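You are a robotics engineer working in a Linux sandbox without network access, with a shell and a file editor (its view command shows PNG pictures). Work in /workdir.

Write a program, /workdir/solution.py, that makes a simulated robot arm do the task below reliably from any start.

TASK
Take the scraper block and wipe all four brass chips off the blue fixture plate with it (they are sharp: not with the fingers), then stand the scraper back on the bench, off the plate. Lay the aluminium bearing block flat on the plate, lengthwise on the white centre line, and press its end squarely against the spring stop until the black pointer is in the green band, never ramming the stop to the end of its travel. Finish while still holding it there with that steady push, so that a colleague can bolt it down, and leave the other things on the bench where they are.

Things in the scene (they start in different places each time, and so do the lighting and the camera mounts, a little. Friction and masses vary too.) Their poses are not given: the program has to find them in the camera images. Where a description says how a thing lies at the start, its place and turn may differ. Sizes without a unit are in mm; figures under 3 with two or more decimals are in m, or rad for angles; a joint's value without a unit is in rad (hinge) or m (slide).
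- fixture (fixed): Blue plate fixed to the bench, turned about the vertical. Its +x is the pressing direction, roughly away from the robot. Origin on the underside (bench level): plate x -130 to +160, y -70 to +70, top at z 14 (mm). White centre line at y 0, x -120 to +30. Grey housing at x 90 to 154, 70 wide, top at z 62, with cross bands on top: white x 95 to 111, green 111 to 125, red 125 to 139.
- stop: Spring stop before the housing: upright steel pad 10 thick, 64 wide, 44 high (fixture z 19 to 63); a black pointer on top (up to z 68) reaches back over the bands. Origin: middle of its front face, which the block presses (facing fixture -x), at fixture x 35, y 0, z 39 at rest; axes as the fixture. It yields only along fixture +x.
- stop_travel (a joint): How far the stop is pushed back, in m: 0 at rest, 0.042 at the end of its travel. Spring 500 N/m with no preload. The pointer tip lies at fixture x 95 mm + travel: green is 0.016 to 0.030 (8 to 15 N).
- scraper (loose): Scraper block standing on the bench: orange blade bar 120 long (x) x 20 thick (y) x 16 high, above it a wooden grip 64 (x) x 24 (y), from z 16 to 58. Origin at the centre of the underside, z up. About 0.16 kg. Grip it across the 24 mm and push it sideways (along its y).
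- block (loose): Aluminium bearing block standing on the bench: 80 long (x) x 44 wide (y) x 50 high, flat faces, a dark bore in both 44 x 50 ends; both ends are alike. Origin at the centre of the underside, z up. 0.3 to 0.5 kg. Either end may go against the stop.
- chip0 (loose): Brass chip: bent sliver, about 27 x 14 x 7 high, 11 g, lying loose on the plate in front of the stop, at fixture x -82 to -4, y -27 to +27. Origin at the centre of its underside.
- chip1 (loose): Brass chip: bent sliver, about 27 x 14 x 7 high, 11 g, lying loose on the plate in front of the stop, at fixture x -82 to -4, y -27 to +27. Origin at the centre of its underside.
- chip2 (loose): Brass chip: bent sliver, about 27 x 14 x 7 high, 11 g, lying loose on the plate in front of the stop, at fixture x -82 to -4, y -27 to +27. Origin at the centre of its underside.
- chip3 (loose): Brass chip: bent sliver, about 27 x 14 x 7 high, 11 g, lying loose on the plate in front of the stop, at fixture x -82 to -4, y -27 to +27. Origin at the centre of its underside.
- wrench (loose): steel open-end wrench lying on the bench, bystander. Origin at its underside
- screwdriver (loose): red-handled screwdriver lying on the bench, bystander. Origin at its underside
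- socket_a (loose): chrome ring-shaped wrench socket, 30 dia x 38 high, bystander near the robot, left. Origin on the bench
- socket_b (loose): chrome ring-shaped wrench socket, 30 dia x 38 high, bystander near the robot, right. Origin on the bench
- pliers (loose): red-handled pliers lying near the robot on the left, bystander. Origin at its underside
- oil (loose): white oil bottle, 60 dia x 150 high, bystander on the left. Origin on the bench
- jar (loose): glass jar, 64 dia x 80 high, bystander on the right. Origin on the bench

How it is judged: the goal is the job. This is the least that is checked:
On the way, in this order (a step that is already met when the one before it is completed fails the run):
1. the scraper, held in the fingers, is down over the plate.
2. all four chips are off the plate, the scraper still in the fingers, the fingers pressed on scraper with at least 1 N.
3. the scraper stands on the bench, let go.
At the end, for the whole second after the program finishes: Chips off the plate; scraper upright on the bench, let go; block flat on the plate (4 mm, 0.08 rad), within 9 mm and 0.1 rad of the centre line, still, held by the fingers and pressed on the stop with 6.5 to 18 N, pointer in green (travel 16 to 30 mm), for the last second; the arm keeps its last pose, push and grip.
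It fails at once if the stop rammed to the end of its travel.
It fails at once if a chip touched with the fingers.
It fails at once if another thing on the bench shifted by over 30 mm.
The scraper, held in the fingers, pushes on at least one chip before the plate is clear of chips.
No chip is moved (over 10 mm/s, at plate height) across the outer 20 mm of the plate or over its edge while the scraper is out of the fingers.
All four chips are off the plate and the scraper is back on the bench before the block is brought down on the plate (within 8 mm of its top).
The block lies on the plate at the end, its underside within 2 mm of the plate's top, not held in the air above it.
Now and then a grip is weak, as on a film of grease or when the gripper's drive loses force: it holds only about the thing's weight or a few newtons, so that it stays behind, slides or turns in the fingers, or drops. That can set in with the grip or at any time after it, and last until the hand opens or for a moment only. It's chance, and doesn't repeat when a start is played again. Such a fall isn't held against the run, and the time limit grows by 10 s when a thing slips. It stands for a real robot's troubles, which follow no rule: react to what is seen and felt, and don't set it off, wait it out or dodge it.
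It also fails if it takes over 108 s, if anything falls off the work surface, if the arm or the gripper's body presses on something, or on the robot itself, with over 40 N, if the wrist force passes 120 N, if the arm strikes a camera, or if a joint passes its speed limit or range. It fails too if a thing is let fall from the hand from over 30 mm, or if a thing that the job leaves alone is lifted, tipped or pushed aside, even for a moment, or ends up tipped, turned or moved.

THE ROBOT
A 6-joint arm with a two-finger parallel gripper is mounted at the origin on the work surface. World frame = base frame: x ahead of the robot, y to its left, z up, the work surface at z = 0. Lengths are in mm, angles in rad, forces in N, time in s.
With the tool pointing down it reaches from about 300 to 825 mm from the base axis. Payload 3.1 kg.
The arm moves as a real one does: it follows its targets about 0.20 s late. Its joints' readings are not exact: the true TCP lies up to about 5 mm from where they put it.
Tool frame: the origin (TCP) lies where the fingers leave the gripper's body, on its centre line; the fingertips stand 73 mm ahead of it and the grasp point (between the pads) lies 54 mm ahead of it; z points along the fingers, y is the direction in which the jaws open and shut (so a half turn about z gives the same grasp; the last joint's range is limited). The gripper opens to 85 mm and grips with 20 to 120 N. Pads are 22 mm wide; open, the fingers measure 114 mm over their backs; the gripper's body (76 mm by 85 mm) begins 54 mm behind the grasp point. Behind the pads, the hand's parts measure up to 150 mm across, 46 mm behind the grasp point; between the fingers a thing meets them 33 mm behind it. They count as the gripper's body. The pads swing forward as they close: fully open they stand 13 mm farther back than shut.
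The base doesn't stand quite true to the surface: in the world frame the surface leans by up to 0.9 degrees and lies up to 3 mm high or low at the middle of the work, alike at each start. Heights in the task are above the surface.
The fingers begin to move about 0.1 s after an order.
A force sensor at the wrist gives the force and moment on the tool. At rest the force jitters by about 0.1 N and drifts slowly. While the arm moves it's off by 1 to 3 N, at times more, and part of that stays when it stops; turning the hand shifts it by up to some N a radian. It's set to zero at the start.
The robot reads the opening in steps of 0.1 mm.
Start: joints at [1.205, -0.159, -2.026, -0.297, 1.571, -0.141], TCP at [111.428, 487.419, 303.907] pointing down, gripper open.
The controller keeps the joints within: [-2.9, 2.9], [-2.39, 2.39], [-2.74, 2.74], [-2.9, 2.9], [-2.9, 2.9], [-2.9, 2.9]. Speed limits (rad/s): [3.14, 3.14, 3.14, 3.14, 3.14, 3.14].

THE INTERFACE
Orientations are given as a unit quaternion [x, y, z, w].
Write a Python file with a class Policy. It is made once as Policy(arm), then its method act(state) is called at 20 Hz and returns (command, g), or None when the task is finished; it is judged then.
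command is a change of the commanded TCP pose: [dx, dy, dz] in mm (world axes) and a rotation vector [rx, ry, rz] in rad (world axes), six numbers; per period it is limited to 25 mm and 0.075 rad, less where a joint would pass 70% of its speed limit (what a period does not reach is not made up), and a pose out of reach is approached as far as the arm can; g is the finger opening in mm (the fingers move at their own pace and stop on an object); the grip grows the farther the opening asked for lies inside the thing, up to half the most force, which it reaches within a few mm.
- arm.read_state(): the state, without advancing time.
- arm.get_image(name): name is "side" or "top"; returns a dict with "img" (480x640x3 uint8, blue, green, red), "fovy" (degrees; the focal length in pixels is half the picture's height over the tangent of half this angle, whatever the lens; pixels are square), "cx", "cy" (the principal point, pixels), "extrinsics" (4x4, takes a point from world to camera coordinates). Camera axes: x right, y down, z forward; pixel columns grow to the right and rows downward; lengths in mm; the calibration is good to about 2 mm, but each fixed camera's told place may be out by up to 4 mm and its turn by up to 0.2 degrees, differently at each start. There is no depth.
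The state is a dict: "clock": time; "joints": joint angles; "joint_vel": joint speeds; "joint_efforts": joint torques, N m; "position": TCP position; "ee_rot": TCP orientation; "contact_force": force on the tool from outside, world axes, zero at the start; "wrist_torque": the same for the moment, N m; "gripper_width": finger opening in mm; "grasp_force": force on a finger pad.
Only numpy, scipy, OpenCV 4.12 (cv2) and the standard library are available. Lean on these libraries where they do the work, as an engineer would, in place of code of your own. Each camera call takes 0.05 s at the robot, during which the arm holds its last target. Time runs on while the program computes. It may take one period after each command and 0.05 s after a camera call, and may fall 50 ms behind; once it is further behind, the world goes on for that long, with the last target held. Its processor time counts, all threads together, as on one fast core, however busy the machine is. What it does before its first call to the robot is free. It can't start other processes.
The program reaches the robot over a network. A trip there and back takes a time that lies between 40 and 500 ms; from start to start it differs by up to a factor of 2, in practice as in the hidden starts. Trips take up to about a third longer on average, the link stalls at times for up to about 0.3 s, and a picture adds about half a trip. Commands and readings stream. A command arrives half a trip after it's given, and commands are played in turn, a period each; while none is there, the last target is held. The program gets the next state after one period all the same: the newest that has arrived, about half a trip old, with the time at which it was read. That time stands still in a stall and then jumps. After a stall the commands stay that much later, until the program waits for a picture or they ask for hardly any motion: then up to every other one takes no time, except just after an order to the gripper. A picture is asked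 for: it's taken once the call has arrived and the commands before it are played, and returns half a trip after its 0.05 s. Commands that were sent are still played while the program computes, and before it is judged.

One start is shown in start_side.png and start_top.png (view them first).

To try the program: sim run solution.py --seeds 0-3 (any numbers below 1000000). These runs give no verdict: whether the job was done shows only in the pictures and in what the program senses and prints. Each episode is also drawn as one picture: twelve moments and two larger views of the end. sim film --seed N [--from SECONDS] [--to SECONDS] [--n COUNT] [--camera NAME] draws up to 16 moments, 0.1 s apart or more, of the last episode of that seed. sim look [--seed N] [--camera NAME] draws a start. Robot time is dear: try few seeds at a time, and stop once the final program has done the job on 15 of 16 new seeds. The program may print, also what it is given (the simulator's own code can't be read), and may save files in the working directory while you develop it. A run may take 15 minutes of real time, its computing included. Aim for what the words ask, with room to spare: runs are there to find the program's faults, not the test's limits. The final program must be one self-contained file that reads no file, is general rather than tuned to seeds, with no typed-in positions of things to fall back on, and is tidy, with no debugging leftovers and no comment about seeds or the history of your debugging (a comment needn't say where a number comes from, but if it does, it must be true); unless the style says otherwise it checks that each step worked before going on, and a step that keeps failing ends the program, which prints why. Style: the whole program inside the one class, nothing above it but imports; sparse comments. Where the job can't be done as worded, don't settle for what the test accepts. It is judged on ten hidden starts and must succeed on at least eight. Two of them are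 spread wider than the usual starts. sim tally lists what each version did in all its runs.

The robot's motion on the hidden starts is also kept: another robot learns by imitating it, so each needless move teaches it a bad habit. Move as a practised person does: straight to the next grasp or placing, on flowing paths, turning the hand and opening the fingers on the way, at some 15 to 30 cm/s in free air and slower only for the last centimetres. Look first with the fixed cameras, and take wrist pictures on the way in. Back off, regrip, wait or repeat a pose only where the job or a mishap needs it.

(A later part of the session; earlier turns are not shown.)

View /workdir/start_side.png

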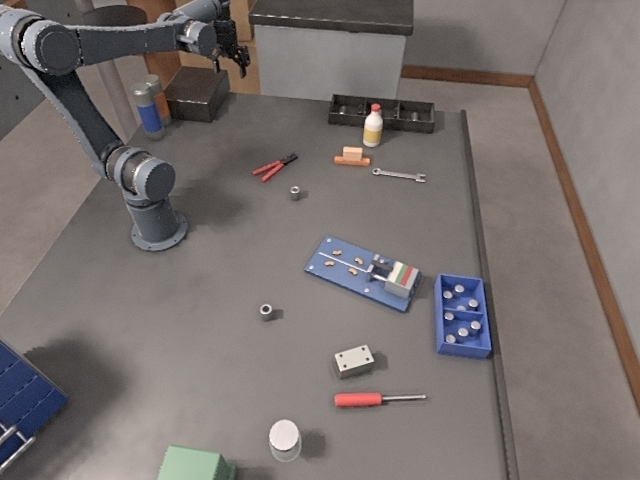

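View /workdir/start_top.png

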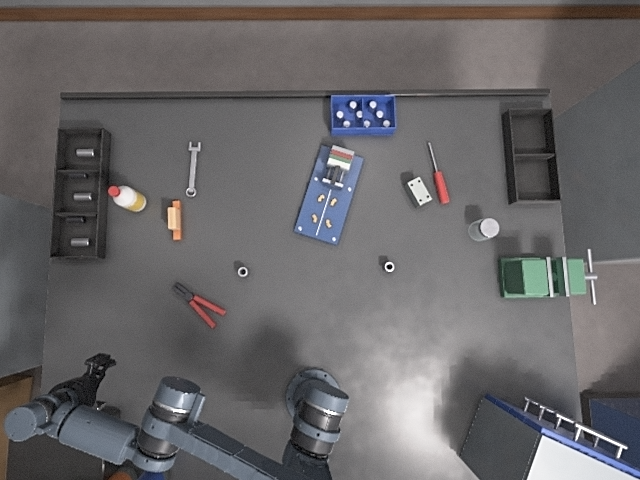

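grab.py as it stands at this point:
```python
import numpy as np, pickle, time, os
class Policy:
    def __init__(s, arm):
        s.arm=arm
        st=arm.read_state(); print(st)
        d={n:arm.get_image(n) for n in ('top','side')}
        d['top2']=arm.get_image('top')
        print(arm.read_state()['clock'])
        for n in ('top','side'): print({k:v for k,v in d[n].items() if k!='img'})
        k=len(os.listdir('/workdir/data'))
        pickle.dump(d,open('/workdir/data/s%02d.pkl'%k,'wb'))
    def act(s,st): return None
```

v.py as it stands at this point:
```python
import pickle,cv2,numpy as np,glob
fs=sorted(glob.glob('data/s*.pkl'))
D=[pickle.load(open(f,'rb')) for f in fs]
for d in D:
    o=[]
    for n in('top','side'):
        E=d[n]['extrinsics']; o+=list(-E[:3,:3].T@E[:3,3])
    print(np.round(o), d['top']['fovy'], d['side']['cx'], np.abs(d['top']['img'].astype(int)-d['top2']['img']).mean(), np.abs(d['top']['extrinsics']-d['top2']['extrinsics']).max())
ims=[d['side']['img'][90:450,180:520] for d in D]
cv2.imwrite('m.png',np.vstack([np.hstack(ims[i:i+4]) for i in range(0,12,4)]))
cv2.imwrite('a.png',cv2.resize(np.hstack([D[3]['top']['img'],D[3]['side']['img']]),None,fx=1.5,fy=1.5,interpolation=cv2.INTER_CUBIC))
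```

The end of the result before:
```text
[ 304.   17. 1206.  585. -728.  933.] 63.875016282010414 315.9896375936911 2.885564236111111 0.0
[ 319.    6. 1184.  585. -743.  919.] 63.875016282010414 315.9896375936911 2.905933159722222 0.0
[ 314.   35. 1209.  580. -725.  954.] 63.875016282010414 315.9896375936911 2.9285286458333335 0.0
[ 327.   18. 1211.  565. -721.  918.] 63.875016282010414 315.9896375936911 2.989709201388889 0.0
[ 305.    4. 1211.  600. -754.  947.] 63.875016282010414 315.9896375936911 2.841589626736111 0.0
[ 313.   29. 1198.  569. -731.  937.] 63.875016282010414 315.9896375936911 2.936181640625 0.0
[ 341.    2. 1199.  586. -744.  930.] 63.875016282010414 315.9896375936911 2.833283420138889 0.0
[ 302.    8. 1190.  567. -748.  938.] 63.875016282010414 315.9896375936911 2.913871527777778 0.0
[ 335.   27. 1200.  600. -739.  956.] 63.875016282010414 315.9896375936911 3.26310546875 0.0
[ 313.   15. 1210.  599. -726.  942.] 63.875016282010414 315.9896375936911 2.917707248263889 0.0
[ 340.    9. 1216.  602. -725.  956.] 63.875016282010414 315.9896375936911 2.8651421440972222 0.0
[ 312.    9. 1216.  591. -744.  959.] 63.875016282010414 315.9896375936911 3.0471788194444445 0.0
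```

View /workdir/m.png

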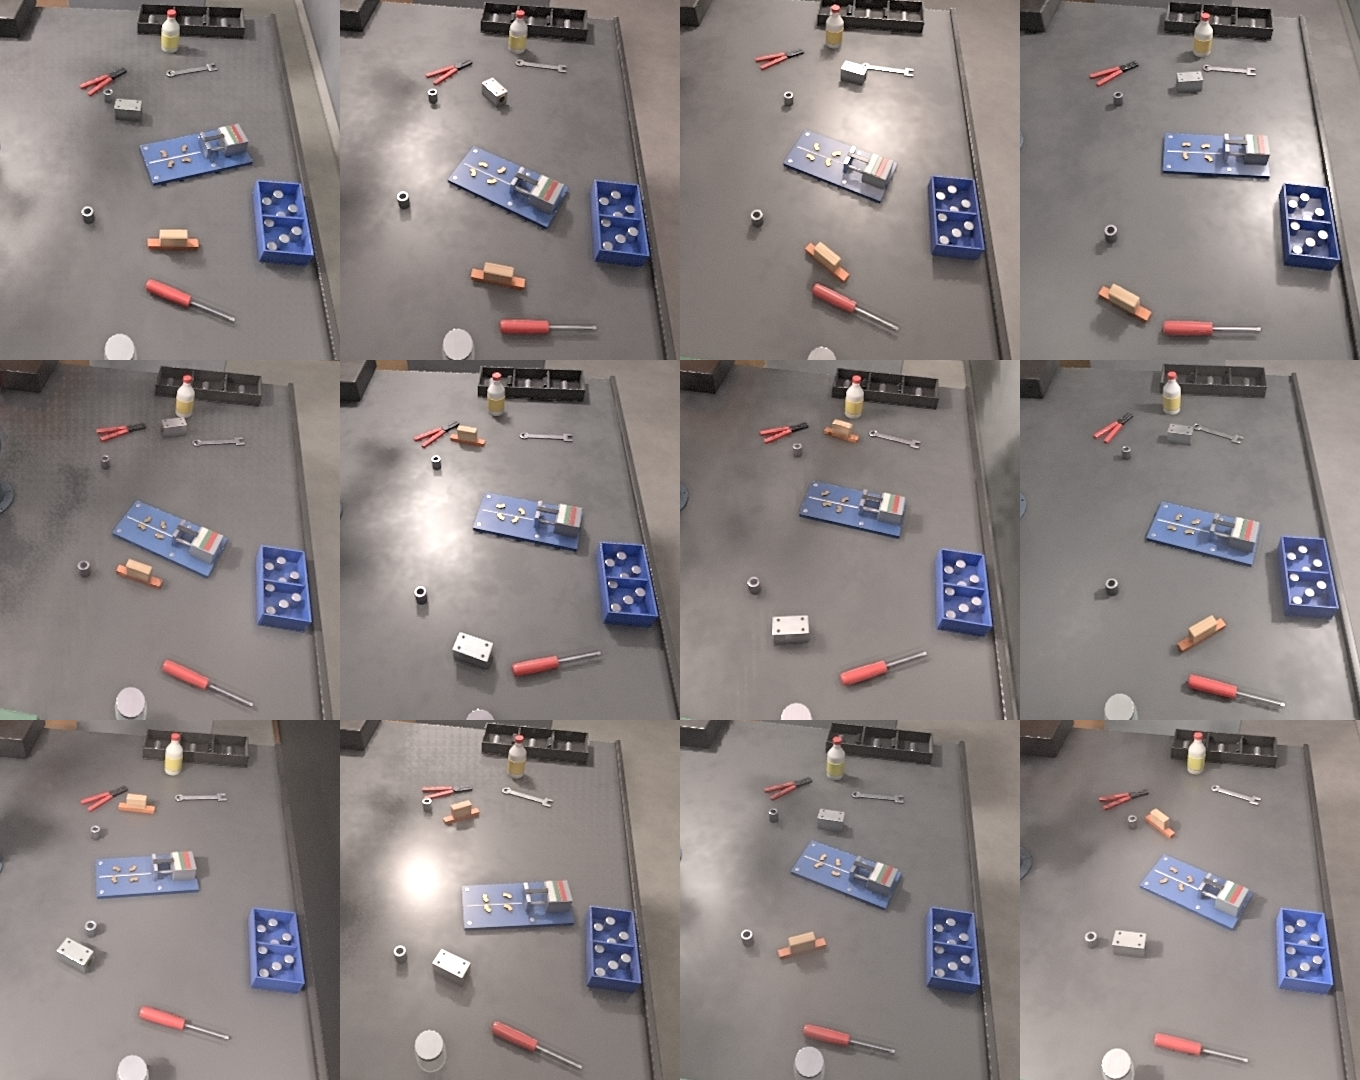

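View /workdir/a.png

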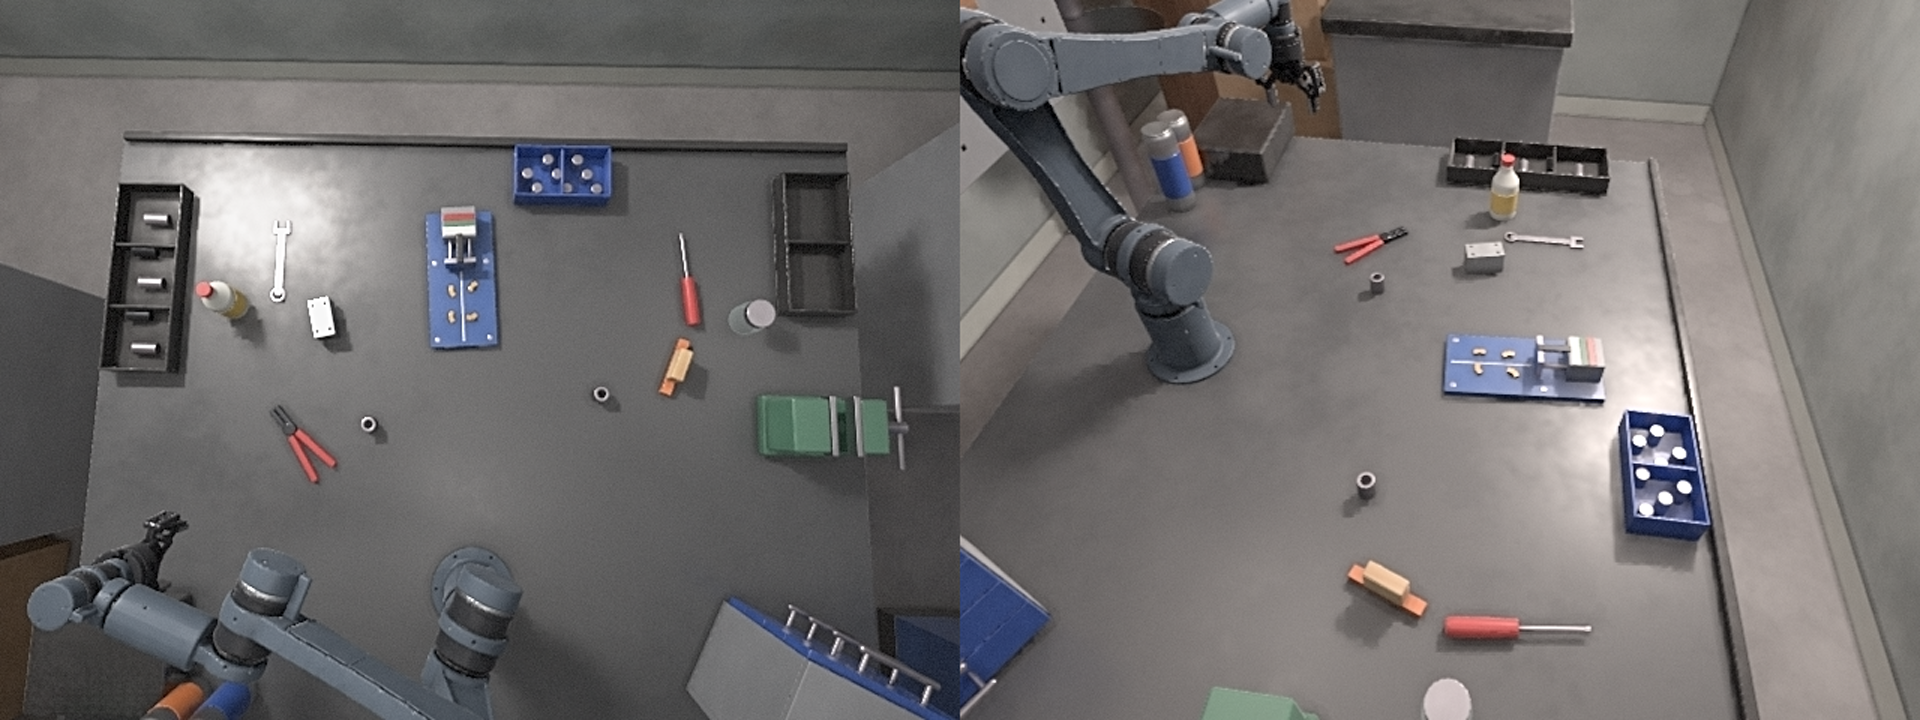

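```bash
cd /workdir; cat > dist.py <<'E'
import pickle,cv2,numpy as np,glob
from scipy.ndimage import map_coordinates,gaussian_filter
D=[pickle.load(open(f,'rb')) for f in sorted(glob.glob('data/s*.pkl'))]
for n in('top','side'):
  res=[]
  for d in D:
    c=d[n]; f=240/np.tan(np.radians(c['fovy'])/2); g=cv2.cvtColor(c['img'],cv2.COLOR_BGR2GRAY)
    gs=gaussian_filter(g.astype(float),1.0)
    L=cv2.createLineSegmentDetector().detect(cv2.GaussianBlur(g,(0,0),1))[0][:,0]
    for l in L:
        a,b=l[:2],l[2:]; ln=np.linalg.norm(b-a)
        if ln<170: continue
        t=(b-a)/ln; nn=np.array([-t[1],t[0]])
        P=a+np.outer(np.arange(5,ln-5,2),t); o=np.arange(-2.5,2.6,.1)
        Q=P[:,None]+o[None,:,None]*nn
        v=np.gradient(map_coordinates(gs,[Q[...,1],Q[...,0]],order=3),axis=1)
        v*=np.sign(v[:,20:30].mean()); P=P+o[v.argmax(1)][:,None]*nn
        x=(P-[c['cx'],c['cy']])/f; r2=(x**2).sum(1)[:,None]
        ks=np.arange(-.15,.15,.002); e=[]
        for k in ks:
            u=x.copy()
            for _ in range(6): u=x/(1+k*(u**2).sum(1)[:,None])
            u-=u.mean(0); s=np.linalg.svd(u)[1]; e.append(s[1]/s[0])
        e=np.array(e); i=e.argmin()
        res.append((ks[i],ln,e[i]*ln/3.46,e[75]*ln/3.46,*P.mean(0)))
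  res=np.array(res); res=res[(res[:,2]<.25)&(res[:,1]>200)]
  np.set_printoptions(suppress=True,precision=3); print(n); print(res[np.argsort(-res[:,1])][:25]); print(np.median(res[:,0]))
E
python3 dist.py
```

```text
top
[[  0.    637.642   0.122   0.122 320.197  42.542]
 [  0.    637.596   0.116   0.116 320.177  14.74 ]
 [  0.    637.578   0.148   0.148 320.165  43.099]
 [  0.002 637.505   0.102   0.144 318.621  23.31 ]
 [  0.002 637.504   0.126   0.134 320.128  10.68 ]
 [  0.    623.874   0.137   0.137 313.424  79.885]
 [ -0.002 480.004   0.097   0.105 305.624  94.845]
 [ -0.002 472.604   0.156   0.158 306.589 100.238]
 [ -0.002 471.31    0.149   0.151 315.61  100.368]
 [  0.002 470.025   0.117   0.117 319.35  102.049]
 [  0.002 336.287   0.165   0.167 233.882  57.415]
 [  0.002 282.724   0.227   0.227 207.202  90.883]
 [ -0.002 262.69    0.077   0.078 199.004  96.287]
 [  0.008 260.011   0.158   0.161 198.129 100.671]
 [  0.008 260.01    0.083   0.091 198.126 100.44 ]
 [ -0.014 260.007   0.156   0.166 200.619 102.028]
 [  0.    258.767   0.08    0.08  197.879 103.   ]
 [  0.002 258.759   0.117   0.118 197.874 103.178]
 [  0.014 257.689   0.154   0.165 202.731  94.047]
 [ -0.004 257.643   0.141   0.142 201.443 102.655]
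 [ -0.006 257.541   0.146   0.148 200.157 104.608]
 [  0.044 256.36    0.128   0.215 201.099 107.903]
 [ -0.006 253.797   0.204   0.207 470.897  58.239]
 [  0.004 253.777   0.242   0.243 213.44   96.818]
 [ -0.002 252.745   0.093   0.094 193.545  98.755]]
1.3877787807814457e-16
side
[[ -0.002 426.505   0.06    0.063 533.909 273.521]
 [  0.002 394.165   0.141   0.144 579.134 264.766]
 [ -0.006 383.252   0.227   0.241 556.635 294.914]
 [  0.014 381.201   0.125   0.178 492.171 290.829]
 [  0.006 376.474   0.094   0.111 489.587 292.434]
 [  0.01  368.294   0.131   0.157 483.3   294.899]
 [  0.006 367.466   0.093   0.108 494.23  295.052]
 [ -0.002 366.064   0.077   0.078 573.865 302.497]
 [  0.    313.171   0.101   0.101 576.825 223.401]
 [  0.006 306.149   0.221   0.229 583.324 331.452]
 [  0.006 304.132   0.066   0.072 491.546 328.111]
 [  0.    280.349   0.051   0.051 580.362 200.026]
 [ -0.004 266.28    0.071   0.076 583.182 198.931]
 [  0.    257.389   0.092   0.092 486.115 241.281]
 [  0.002 225.498   0.114   0.115 503.972  59.1  ]
 [  0.014 220.51    0.126   0.134 499.54   72.019]
 [  0.012 201.556   0.095   0.1   472.397 209.932]]
0.0020000000000001406
```

```bash
cd /workdir; sim run grab.py --seeds 12-23 | grep -cE "^seed"; cat > vis.py <<'E'
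import pickle,cv2,numpy as np,glob
D=[pickle.load(open(f,'rb')) for f in sorted(glob.glob('data/s*.pkl'))]
def PM(c):
    f=240/np.tan(np.radians(c['fovy'])/2)
    return np.array([[f,0,c['cx']],[0,f,c['cy']],[0,0,1]])@c['extrinsics'][:3]
def ortho(c,z,x0,y0,s,w,h,img=None):
    H=PM(c)@np.array([[s,0,x0],[0,s,y0],[0,0,z],[0,0,1]])
    return cv2.warpPerspective(c['img'] if img is None else img,H,(w,h),flags=cv2.INTER_CUBIC|cv2.WARP_INVERSE_MAP)
E
cat > v.py <<'E'
from vis import *
ims=[d['top']['img'][70:370,40:600] for d in D[12:]]
cv2.imwrite('m.png',np.vstack([np.hstack(ims[i:i+3]) for i in range(0,12,3)]))
cv2.imwrite('a.png',np.hstack([ortho(D[3][n],z,400,-100,.5,800,800) for n,z in (('top',14),('side',14))]))
E
python3 v.py
```

View /workdir/m.png

View /workdir/a.png

```text
12
```

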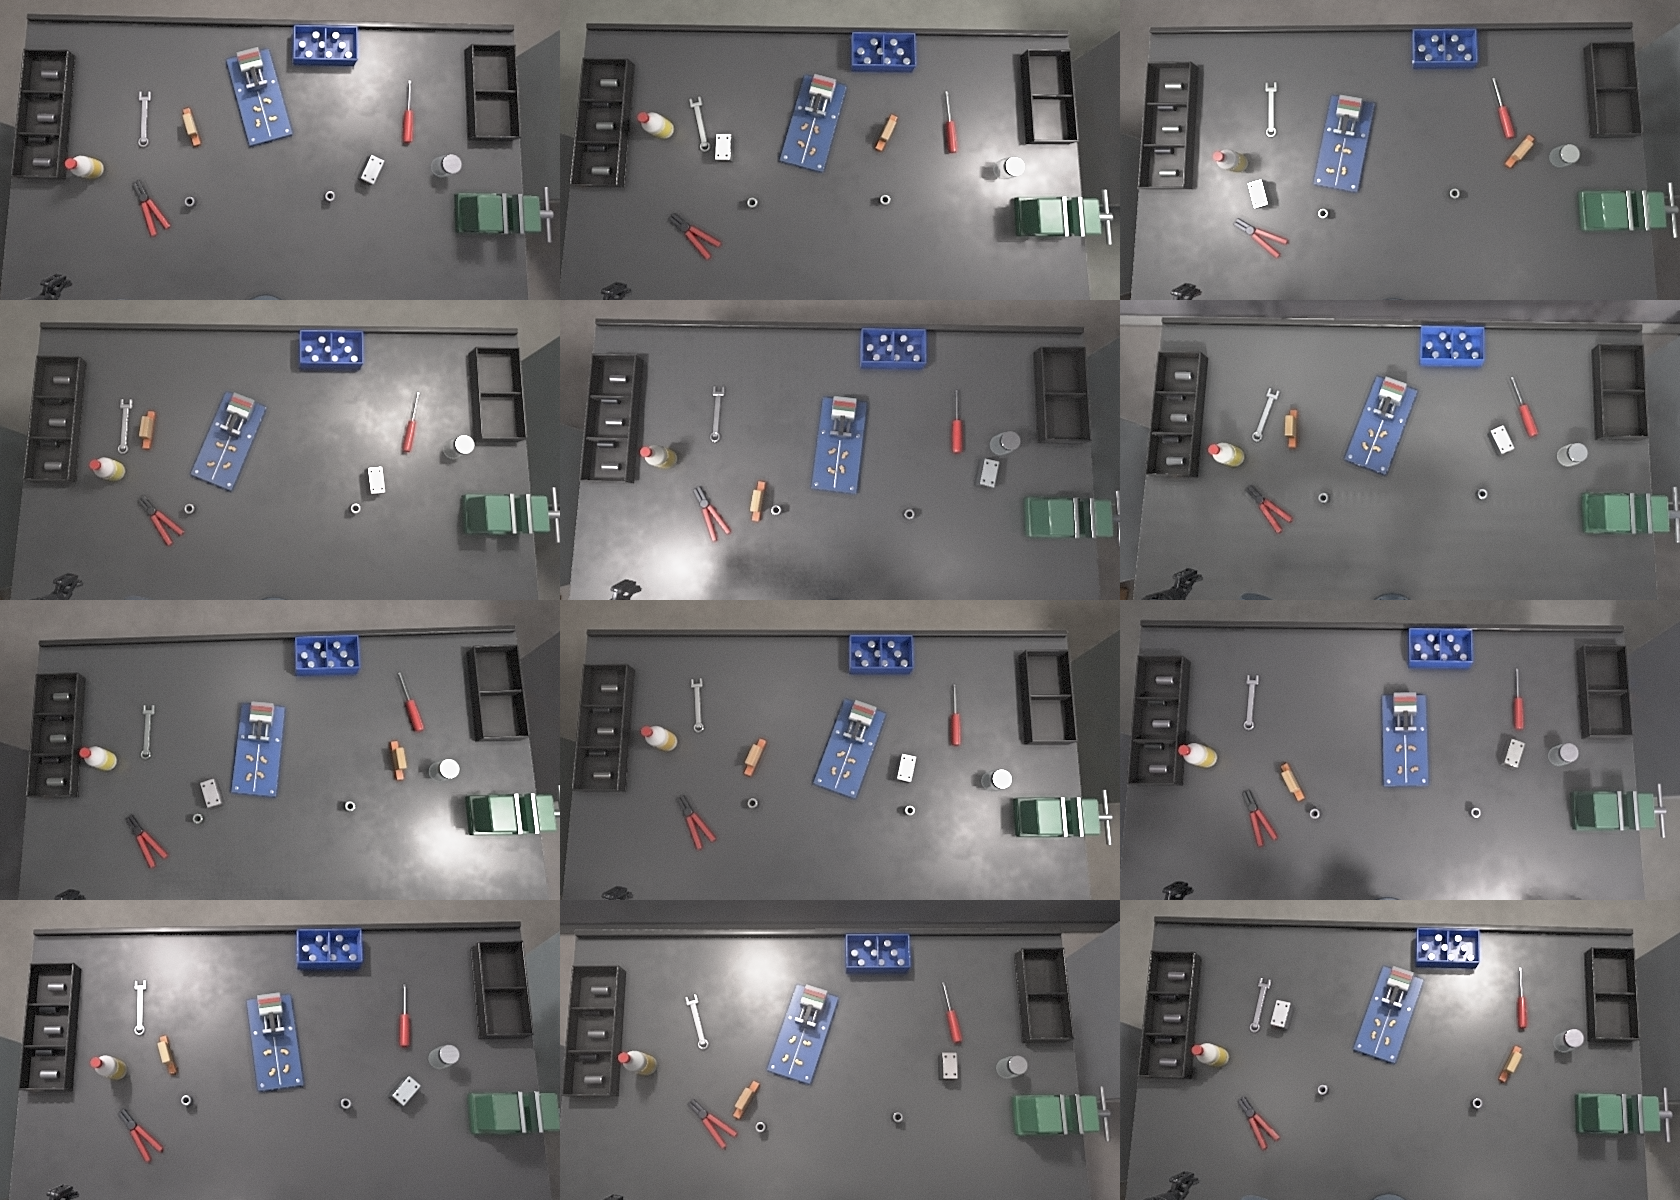

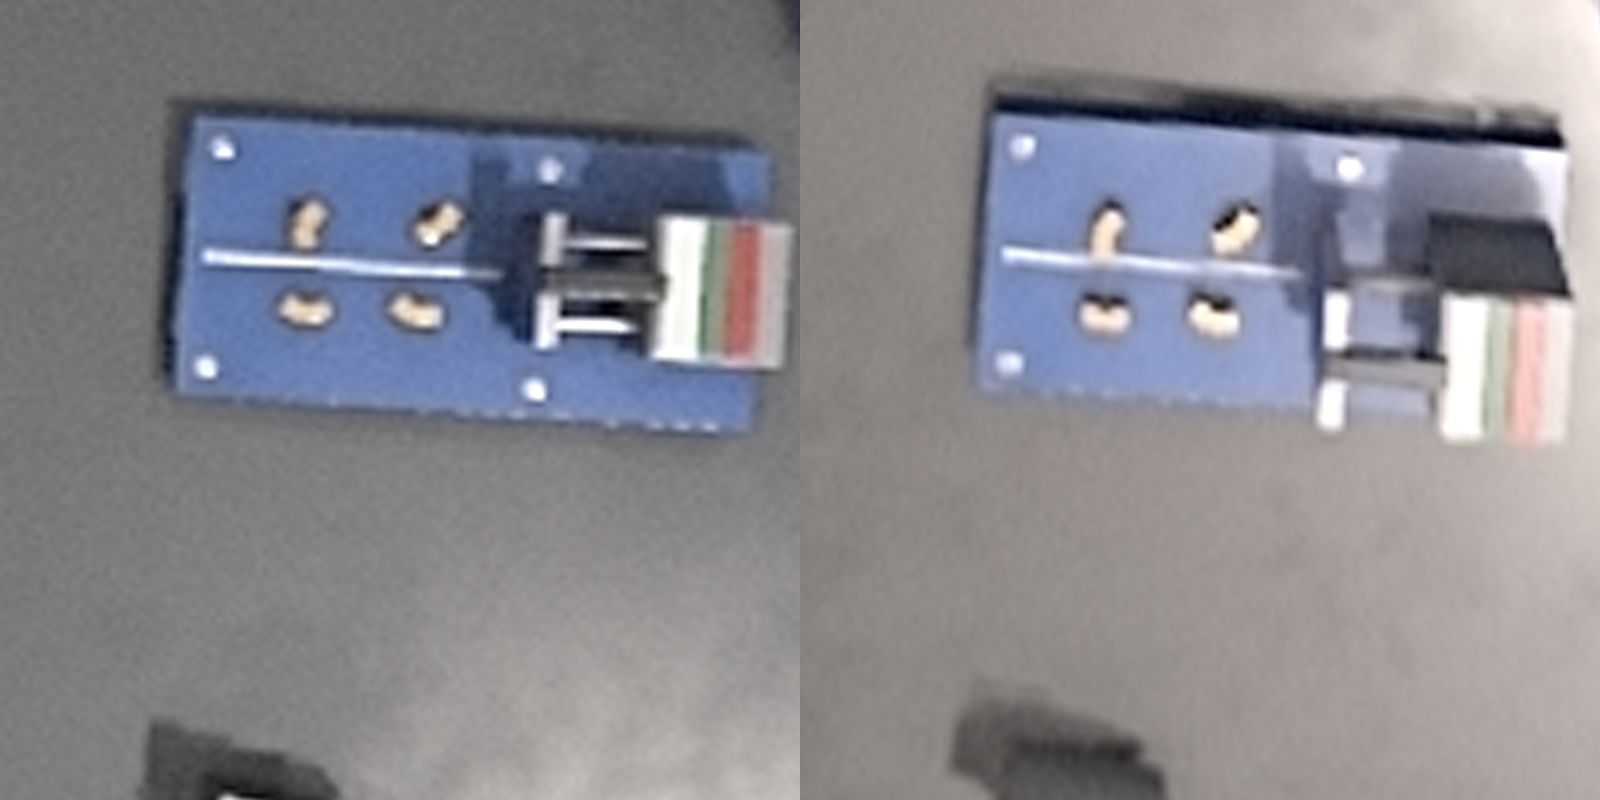

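```bash
cd /workdir; cat > vp.py <<'E'
import cv2, numpy as np, time
from itertools import product
from scipy.spatial.transform import Rotation
class V:
    PLATE = ((-130,160,-70,70,0,14),(90,154,-35,35,14,62),(-120,30,-2.5,2.5,14,14.1),(111,125,-35,35,62,62.1),(125,139,-35,35,62,62.1))
    SCRAPER = ((-60,60,-10,10,0,16),(-32,32,-12,12,16,58))
    BLOCK = ((-40,40,-22,22,0,50),)
    bench=np.eye(4)
    def view(self,c):
        f=240/np.tan(np.radians(c['fovy'])/2)
        K=np.array([[f,0,c['cx']],[0,f,c['cy']],[0,0,1]])
        E=c['extrinsics']@self.bench
        img=c['img'].astype(np.float32)
        return dict(P=K@E[:3],eye=-E[:3,:3].T@E[:3,3],img=img,soft=cv2.GaussianBlur(img,(0,0),.6))
    @staticmethod
    def place(pose,pts):
        pose=np.asarray(pose,float); pts=np.asarray(pts,float)
        x,y,z,a=(pose[...,i,None] for i in range(4)); c,s=np.cos(a),np.sin(a)
        return np.stack([x+c*pts[:,0]-s*pts[:,1],y+s*pts[:,0]+c*pts[:,1],z+pts[:,2]],-1)
    @staticmethod
    def project(v,p):
        q=p@v['P'][:,:3].T+v['P'][:,3]
        return (q[...,:2]/q[...,2:]).astype(np.float32)
    def rectify(self,v,img,z,area,step):
        x0,x1,y0,y1=area
        H=v['P']@np.array([[step,0,x0],[0,step,y0],[0,0,z],[0,0,1]])
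        return cv2.warpPerspective(img,H,(int((x1-x0)/step),int((y1-y0)/step)),flags=cv2.INTER_LINEAR|cv2.WARP_INVERSE_MAP)
    @staticmethod
    def hidden(eye,pts,boxes):
        b=np.array(boxes,float); lo,hi=b[:,0::2]+.3,b[:,1::2]-.3
        d=(eye-pts)[:,None]
        t0,t1=(lo-pts[:,None])/d,(hi-pts[:,None])/d
        enter,leave=np.minimum(t0,t1).max(2),np.maximum(t0,t1).min(2)
        return ((leave>np.maximum(enter,0))&(hi>lo).all(1)).any(1)
    def outline(self,v,boxes,pose,cover=()):
        pts,dirs=[],[]
        for b in boxes:
            lim=np.reshape(b,(3,2))
            for ax in range(3):
                n=int(min((lim[ax,1]-lim[ax,0])/5,24))
                for u,w in product(lim[(ax+1)%3],lim[(ax+2)%3]):
                    for t in np.linspace(lim[ax,0]+3,lim[ax,1]-3,n):
                        pts.append(np.roll([t,u,w],ax)); dirs.append(np.eye(3)[ax])
        pts,dirs=np.array(pts),np.array(dirs)
        eye=self.place([0,0,0,-pose[3]],[v['eye']-pose[:3]])[0]
        keep=~self.hidden(eye,pts,tuple(boxes)+tuple(cover))
        pts,dirs=pts[keep],dirs[keep]
        t=self.project(v,self.place(pose,pts+dirs))-self.project(v,self.place(pose,pts))
        n=t[:,::-1]*[1,-1]/np.linalg.norm(t,axis=1,keepdims=True)
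        return pts,n.astype(np.float32)
    def fit(self,views,boxes,pose,reach=6,cover=()):
        pose=np.array(pose,float)
        lines=[self.outline(v,boxes,pose,cover) for v in views]
        turn=2.2/(boxes[0][1]-boxes[0][0])
        step=reach/3
        for k in (3,2,1,1):
            r=np.arange(-k,k+1)*step
            poses=pose+np.array(list(product(r,r,[0],r*turn)))
            sc=[]
            for v,(pts,n) in zip(views,lines):
                uv=self.project(v,self.place(poses,pts))
                a,b=(cv2.remap(v['soft'],uv+s*n,None,cv2.INTER_LINEAR) for s in (.7,-.7))
                sc.append(np.sqrt(np.abs(a-b).sum(2)+10))
            sc=np.hstack(sc).mean(1)
            pose=poses[sc.argmax()]; step/=2
        return pose,sc.max()
    def match(self,feat,area,step,half,shape,angles):
        g=np.arange(-half,half+.1,step); X,Y=np.meshgrid(g,g)
        best=np.full(feat.shape,-np.inf,np.float32); ang=np.zeros(feat.shape)
        for a in angles:
            k=shape(X*np.cos(a)+Y*np.sin(a),Y*np.cos(a)-X*np.sin(a)).astype(np.float32)
            s=cv2.filter2D(feat,-1,k/np.maximum(k,0).sum(),borderType=cv2.BORDER_CONSTANT)
            ang[s>best]=a; best=np.maximum(best,s)
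        i,j=np.unravel_index(best.argmax(),best.shape)
        return np.array([area[0]+j*step,area[2]+i*step,0,ang[i,j]]),best.max()
    def find_plate(self,views):
        b,g,r=cv2.split(views[0]['soft'])
        blue=np.clip((b-r)/(b+r+20)*6-.3,0,1)
        area=(300,1000,-400,400)
        def shape(x,y):
            plate=(abs(x-15)<145)&(abs(y)<70)
            rim=(abs(x-15)<165)&(abs(y)<90)
            housing=(x>60)&(x<160)&(abs(y)<32)
            return np.where(plate&~housing,1.,-1.*rim)
        pose,s=self.match(self.rectify(views[0],blue,14,area,5),area,5,200,shape,np.arange(-1,1.01,.08))
        top,s0=self.fit(views[:1],self.PLATE,pose,9)
        side,s1=self.fit(views[1:],self.PLATE,top,12)
        return pose,top,side,(s,s0,s1)
    def find_scraper(self,views):
        area=(250,850,-600,600); f=0
        for v in views:
            b,g,r=cv2.split(v['soft'])
            hue=(g-b)/np.maximum(r-b,1)
            warm=np.clip((r-b)/(r+20)*8-1,0,1)*((hue>.15)&(hue<.85))
            f=f+self.rectify(v,warm.astype(np.float32),16,area,4)*.5
        def shape(x,y):
            return np.where((abs(x)<60)&(abs(y)<10),1.,-.3*((abs(x)<80)&(abs(y)<20)&(abs(x)>45)))
        pose,s=self.match(f,area,4,84,shape,np.arange(-1.57,1.57,.13))
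        p,s1=self.fit(views,self.SCRAPER,pose,9)
        return pose,p,(s,s1)
    def find_block(self,views):
        area=(250,850,-600,600); fs=[]
        for v in views:
            grey=v['img'].mean(2)
            closed=cv2.morphologyEx(grey,cv2.MORPH_CLOSE,np.ones((4,4)))
            lines=[cv2.morphologyEx(grey,cv2.MORPH_CLOSE,k) for k in (np.ones((1,5),np.uint8),np.ones((5,1),np.uint8),np.eye(5,dtype=np.uint8),np.eye(5,dtype=np.uint8)[::-1].copy())]
            dots=(np.min(lines,0)-grey)/(np.min(lines,0)+40)
            fs.append(cv2.GaussianBlur(self.rectify(v,dots,50,area,2),(0,0),1.3))
        self.fs=fs
        f=np.sqrt(np.maximum(fs[0],0))+np.sqrt(np.maximum(fs[1],0))
        pad=np.pad(f,20); h,w=f.shape; best=(-1,)
        for a in np.arange(-1.57,1.57,.08):
            o=np.rint(self.place([0,0,0,a],list(product((-28,28),(-13,13),[0])))[:,:2]/2).astype(int)+20
            s=np.minimum.reduce([pad[j:j+h,i:i+w] for i,j in o])
            _,top,_,(i,j)=cv2.minMaxLoc(s)
            best=max(best,(top,area[0]+2*i,area[2]+2*j,0,a))
        p,s1=self.fit(views,self.BLOCK,best[1:],6)
        return np.array(best[1:]),p,(best[0],s1)
E
cat > t.py <<'E'
from vis import *; from vp import *
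np.set_printoptions(suppress=True,precision=2,linewidth=200)
cv2.setNumThreads(1)
s=V(); tiles=[]; R=[]
def tile(v,boxes,pose,h):
    c=s.project(v,pose[None,:3]+[0,0,20])[0]; k=150/h/2
    M=np.array([[k,0,75-k*c[0]],[0,k,75-k*c[1]]]); im=cv2.warpAffine(v['img'],M,(150,150),flags=cv2.INTER_CUBIC).clip(0,255).astype(np.uint8)
    for u in s.project(v,s.place(pose,s.outline(v,boxes,pose)[0])):
        u=(M@[*u,1]).round().astype(int)
        if (u>=0).all() and (u<150).all(): im[u[1],u[0]]=(0,255,0)
    return im
for i,d in enumerate(D):
    vs=[s.view(d[n]) for n in('top','side')]
    t0=time.time(); p0,pt,ps,sc=s.find_plate(vs); t1=time.time()
    m=(pt+ps)/2
    for v,p in zip(vs,(pt,ps)):
        v['P'][:,3]+=v['P'][:,:3]@(p-m)[:3]
    s0,s1,ss=s.find_scraper(vs); t2=time.time(); b0,b1,bs=s.find_block(vs); t3=time.time()
    print(i,pt,ps-pt,np.array(sc),'| S',s1,s1-s0,np.array(ss),'| B',b1,b1-b0,np.array(bs))
    df=[s.fit(vs[1:],B,p,4)[0]-s.fit(vs[:1],B,p,4)[0] for B,p in((s.SCRAPER,s1),(s.BLOCK,b1))]
    R+=[[*m[:2],*(ps-pt)],[*s1[:2],*(ps-pt+df[0])],[*b1[:2],*(ps-pt+df[1])]]
    tiles.append(np.hstack([tile(v,B,p,h) for B,p,h in((s.PLATE,m,58),(s.SCRAPER,s1,28),(s.BLOCK,b1,22)) for v in vs]))
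print(t1-t0,t2-t1,t3-t2)
R=np.array(R); A=np.c_[np.ones(len(R)),(R[:,0]-550)/100,R[:,1]/100]; c=np.linalg.lstsq(A,R[:,2:],rcond=None)[0]; print(c,(R[:,2:]-A@c).std(0))
cv2.imwrite('m.png',np.hstack([np.vstack(tiles[:12]),np.vstack(tiles[12:24])]))
E
python3 t.py
```

View /workdir/m.png

```text
0 [632.88  43.38   0.     0.37] [  5.   -10.5    0.    -0.02] [ 0.73 10.69  9.93] | S [ 599.75 -244.38    0.      0.08] [-2.25 -0.38  0.    0.09] [ 0.93 10.37] | B [441.   187.5    0.    -0.04] [ 1.   -0.5   0.    0.01] [ 0.65 11.05]
1 [575.25 -74.62   0.    -0.39] [-6.  0.  0. -0.] [ 0.74 11.04  9.27] | S [ 586.25 -347.12    0.     -0.07] [-3.75  4.88  0.   -0.06] [ 0.91 10.15] | B [513.   262.5    0.    -0.83] [-1.    0.5   0.    0.02] [ 0.68 11.9 ]
2 [557.12 -22.38   0.    -0.32] [-4.5  3.   0.   0. ] [ 0.7  10.84  8.71] | S [ 561.75 -320.25    0.     -0.6 ] [3.75 3.75 0.   0.06] [ 0.9  10.39] | B [582.5  342.     0.    -0.31] [2.5  0.   0.   0.06] [ 0.38 11.33]
3 [621.75  35.75   0.     0.07] [ 0. -1.  0. -0.] [ 0.73 10.95  9.84] | S [ 457.25 -414.      0.     -0.37] [-0.75 -6.    0.    0.03] [0.91 8.77] | B [539.5  318.     0.     0.24] [ 1.5   2.    0.   -0.03] [ 0.38 10.24]
4 [547.62 -45.75   0.    -0.34] [0. 1. 0. 0.] [ 0.7  11.05  9.28] | S [ 500.5  -194.5     0.     -0.22] [-1.5   1.5   0.   -0.08] [ 0.91 10.17] | B [515.5  407.75   0.     0.37] [ 1.5  -0.25  0.    0.02] [0.62 9.62]
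5 [608.38  28.88   0.    -0.17] [0.5 1.  0.  0. ] [ 0.75 10.61  9.55] | S [412.12 360.5    0.    -0.19] [-1.88  4.5   0.   -0.05] [ 0.91 10.14] | B [ 506.75 -372.5     0.     -0.24] [-1.25  1.5   0.   -0.03] [ 0.93 10.77]
6 [552.62  68.88   0.    -0.09] [ 2.5   2.    0.   -0.01] [ 0.59 10.26  9.93] | S [488.12 397.5    0.    -0.24] [-1.88  1.5   0.   -0.1 ] [0.9  9.27] | B [ 471.   -343.      0.      0.26] [ 1.   -1.    0.   -0.01] [ 0.77 10.76]
7 [592.12 -37.     0.    -0.22] [-2.   2.5  0.   0. ] [ 0.67 10.63  9.91] | S [ 609.25 -340.      0.      0.63] [-0.75  0.    0.   -0.01] [0.93 9.29] | B [513.5  354.75   0.    -0.14] [ 1.5   0.75  0.   -0.01] [0.68 9.78]
8 [497.12  34.25   0.     0.23] [-2.   -4.    0.   -0.01] [ 0.67 10.35  8.99] | S [441.25 325.62   0.    -0.03] [-0.75 -6.38  0.   -0.02] [ 0.91 10.25] | B [ 375.5  -262.      0.     -0.37] [-0.5   0.    0.    0.08] [ 0.77 11.05]
9 [608.25 -66.25   0.     0.22] [-8.   1.5  0.  -0. ] [ 0.71 10.12  8.88] | S [410.   259.38   0.     0.59] [ 0.    3.38  0.   -0.06] [ 0.91 10.43] | B [ 483.25 -282.75    0.     -0.33] [-0.75  1.25  0.    0.04] [ 0.83 11.28]
10 [559.5   43.88   0.    -0.28] [-3.   7.5  0.  -0. ] [ 0.73 10.69  8.89] | S [ 492.62 -221.88    0.      0.47] [ 2.62 -1.88  0.   -0.04] [ 0.9  10.22] | B [499.   235.     0.    -0.02] [-1.    1.    0.    0.03] [ 0.67 10.36]
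11 [561.75  -2.25   0.    -0.37] [ 3.5  2.5  0.  -0. ] [ 0.69 10.99  9.1 ] | S [435.12 237.12   0.    -0.67] [ 1.12  1.12  0.   -0.14] [ 0.9  10.53] | B [ 429.75 -220.      0.      0.02] [-0.25  0.    0.   -0.01] [ 0.91 11.66]
12 [679.38  34.62   0.     0.29] [ 0.5  -7.    0.   -0.01] [ 0.64 10.85  9.68] | S [589.62 243.12   0.     0.33] [-0.38 -4.88  0.    0.08] [ 0.87 10.35] | B [ 464.25 -312.5     0.     -0.44] [ 0.25 -0.5   0.    0.01] [ 0.78 10.42]
13 [617.12  54.75   0.    -0.26] [-6.5   1.    0.    0.01] [ 0.67 10.84  9.38] | S [ 598.75 -178.62    0.     -0.45] [ 0.75 -2.62  0.   -0.05] [ 0.9  10.52] | B [540.25 323.25   0.     0.01] [ 0.25  1.25  0.   -0.02] [ 0.65 10.75]
14 [548.75 155.75   0.    -0.19] [-7.  -1.5  0.  -0. ] [ 0.57 10.08  8.93] | S [ 527.5  -398.5     0.     -0.71] [ 1.5   1.5   0.   -0.05] [0.91 8.68] | B [ 828.   -224.      0.     -1.55] [ 0.   -2.    0.    0.02] [0.35 6.85]
15 [ 909.   -182.75    0.      0.85] [-14.5  15.    0.    0.1] [0.46 5.43 4.84] | S [583.   416.62   0.    -0.09] [-3.    8.62  0.   -0.08] [0.85 7.94] | B [ 441.75 -306.75    0.      0.11] [-0.25 -0.75  0.    0.  ] [0.44 9.41]
16 [533.75   0.     0.    -0.1 ] [ 3.  -5.5  0.  -0. ] [ 0.69 10.62  9.38] | S [369.88 239.38   0.    -0.13] [-4.12  3.38  0.    0.01] [ 0.9  10.34] | B [ 466.  -453.5    0.    -0.2] [0.   0.5  0.   0.01] [0.87 9.82]
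17 [588.75  55.88   0.    -0.33] [-1.   4.5  0.  -0. ] [ 0.67 10.86  9.58] | S [583.12 333.75   0.     0.02] [ 1.12 -2.25  0.    0.03] [0.92 9.09] | B [ 555.75 -320.25    0.      0.44] [-0.25 -0.25  0.    0.01] [ 0.91 12.27]
18 [544.88  52.75   0.    -0.13] [ 1.5 -0.5  0.   0. ] [ 0.73 10.29  9.44] | S [ 513.62 -380.      0.      0.1 ] [-0.38  0.    0.    0.11] [0.93 9.69] | B [420.25 197.25   0.     0.28] [0.25 3.25 0.   0.01] [0.72 9.48]
19 [546.5  -60.75   0.    -0.35] [-2. -3.  0.  0.] [ 0.69 10.5   9.13] | S [529.   228.62   0.    -0.39] [ 3.   -3.38  0.   -0.12] [0.9 9.8] | B [ 492.   -237.      0.     -0.22] [ 0.   -1.    0.   -0.01] [ 0.86 11.64]
20 [550.25 -60.38   0.     0.02] [ 0. -1.  0. -0.] [ 0.7  10.41  9.78] | S [430.38 287.25   0.     0.5 ] [ 0.38 -0.75  0.   -0.01] [0.9  9.36] | B [ 518.25 -395.25    0.     -0.31] [-1.75 -1.25  0.    0.06] [0.77 9.6 ]
21 [551.75   1.12   0.     0.12] [-2.    3.    0.   -0.01] [ 0.66 10.72  9.46] | S [528.62 331.25   0.     0.3 ] [ 2.62 -0.75  0.   -0.08] [0.89 8.84] | B [ 405.25 -381.25    0.     -0.75] [-0.75  0.75  0.    0.02] [ 0.93 10.82]
22 [ 899.   -167.12    0.      0.86] [-6.   -6.    0.    0.11] [0.47 5.49 6.26] | S [405.   243.25   0.    -0.54] [ 3.   -0.75  0.   -0.14] [0.89 9.57] | B [ 494.25 -374.      0.     -0.01] [0.25 0.   0.   0.04] [ 0.86 11.3 ]
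23 [629.38  14.75   0.    -0.31] [-6.5 -0.5  0.  -0. ] [ 0.58 10.17  9.56] | S [ 488.88 -375.5     0.     -0.45] [-1.12  4.5   0.   -0.05] [0.91 8.95] | B [623.75 344.25   0.    -0.18] [-0.25 -1.75  0.    0.03] [0.7  9.87]
0.15843796730041504 0.12480282783508301 0.07958006858825684
[[-2.11 -0.42  0.    0.01]
 [-1.36  0.7   0.    0.01]
 [ 0.15 -1.05  0.    0.  ]] [3.92 4.98 0.   0.03]
```

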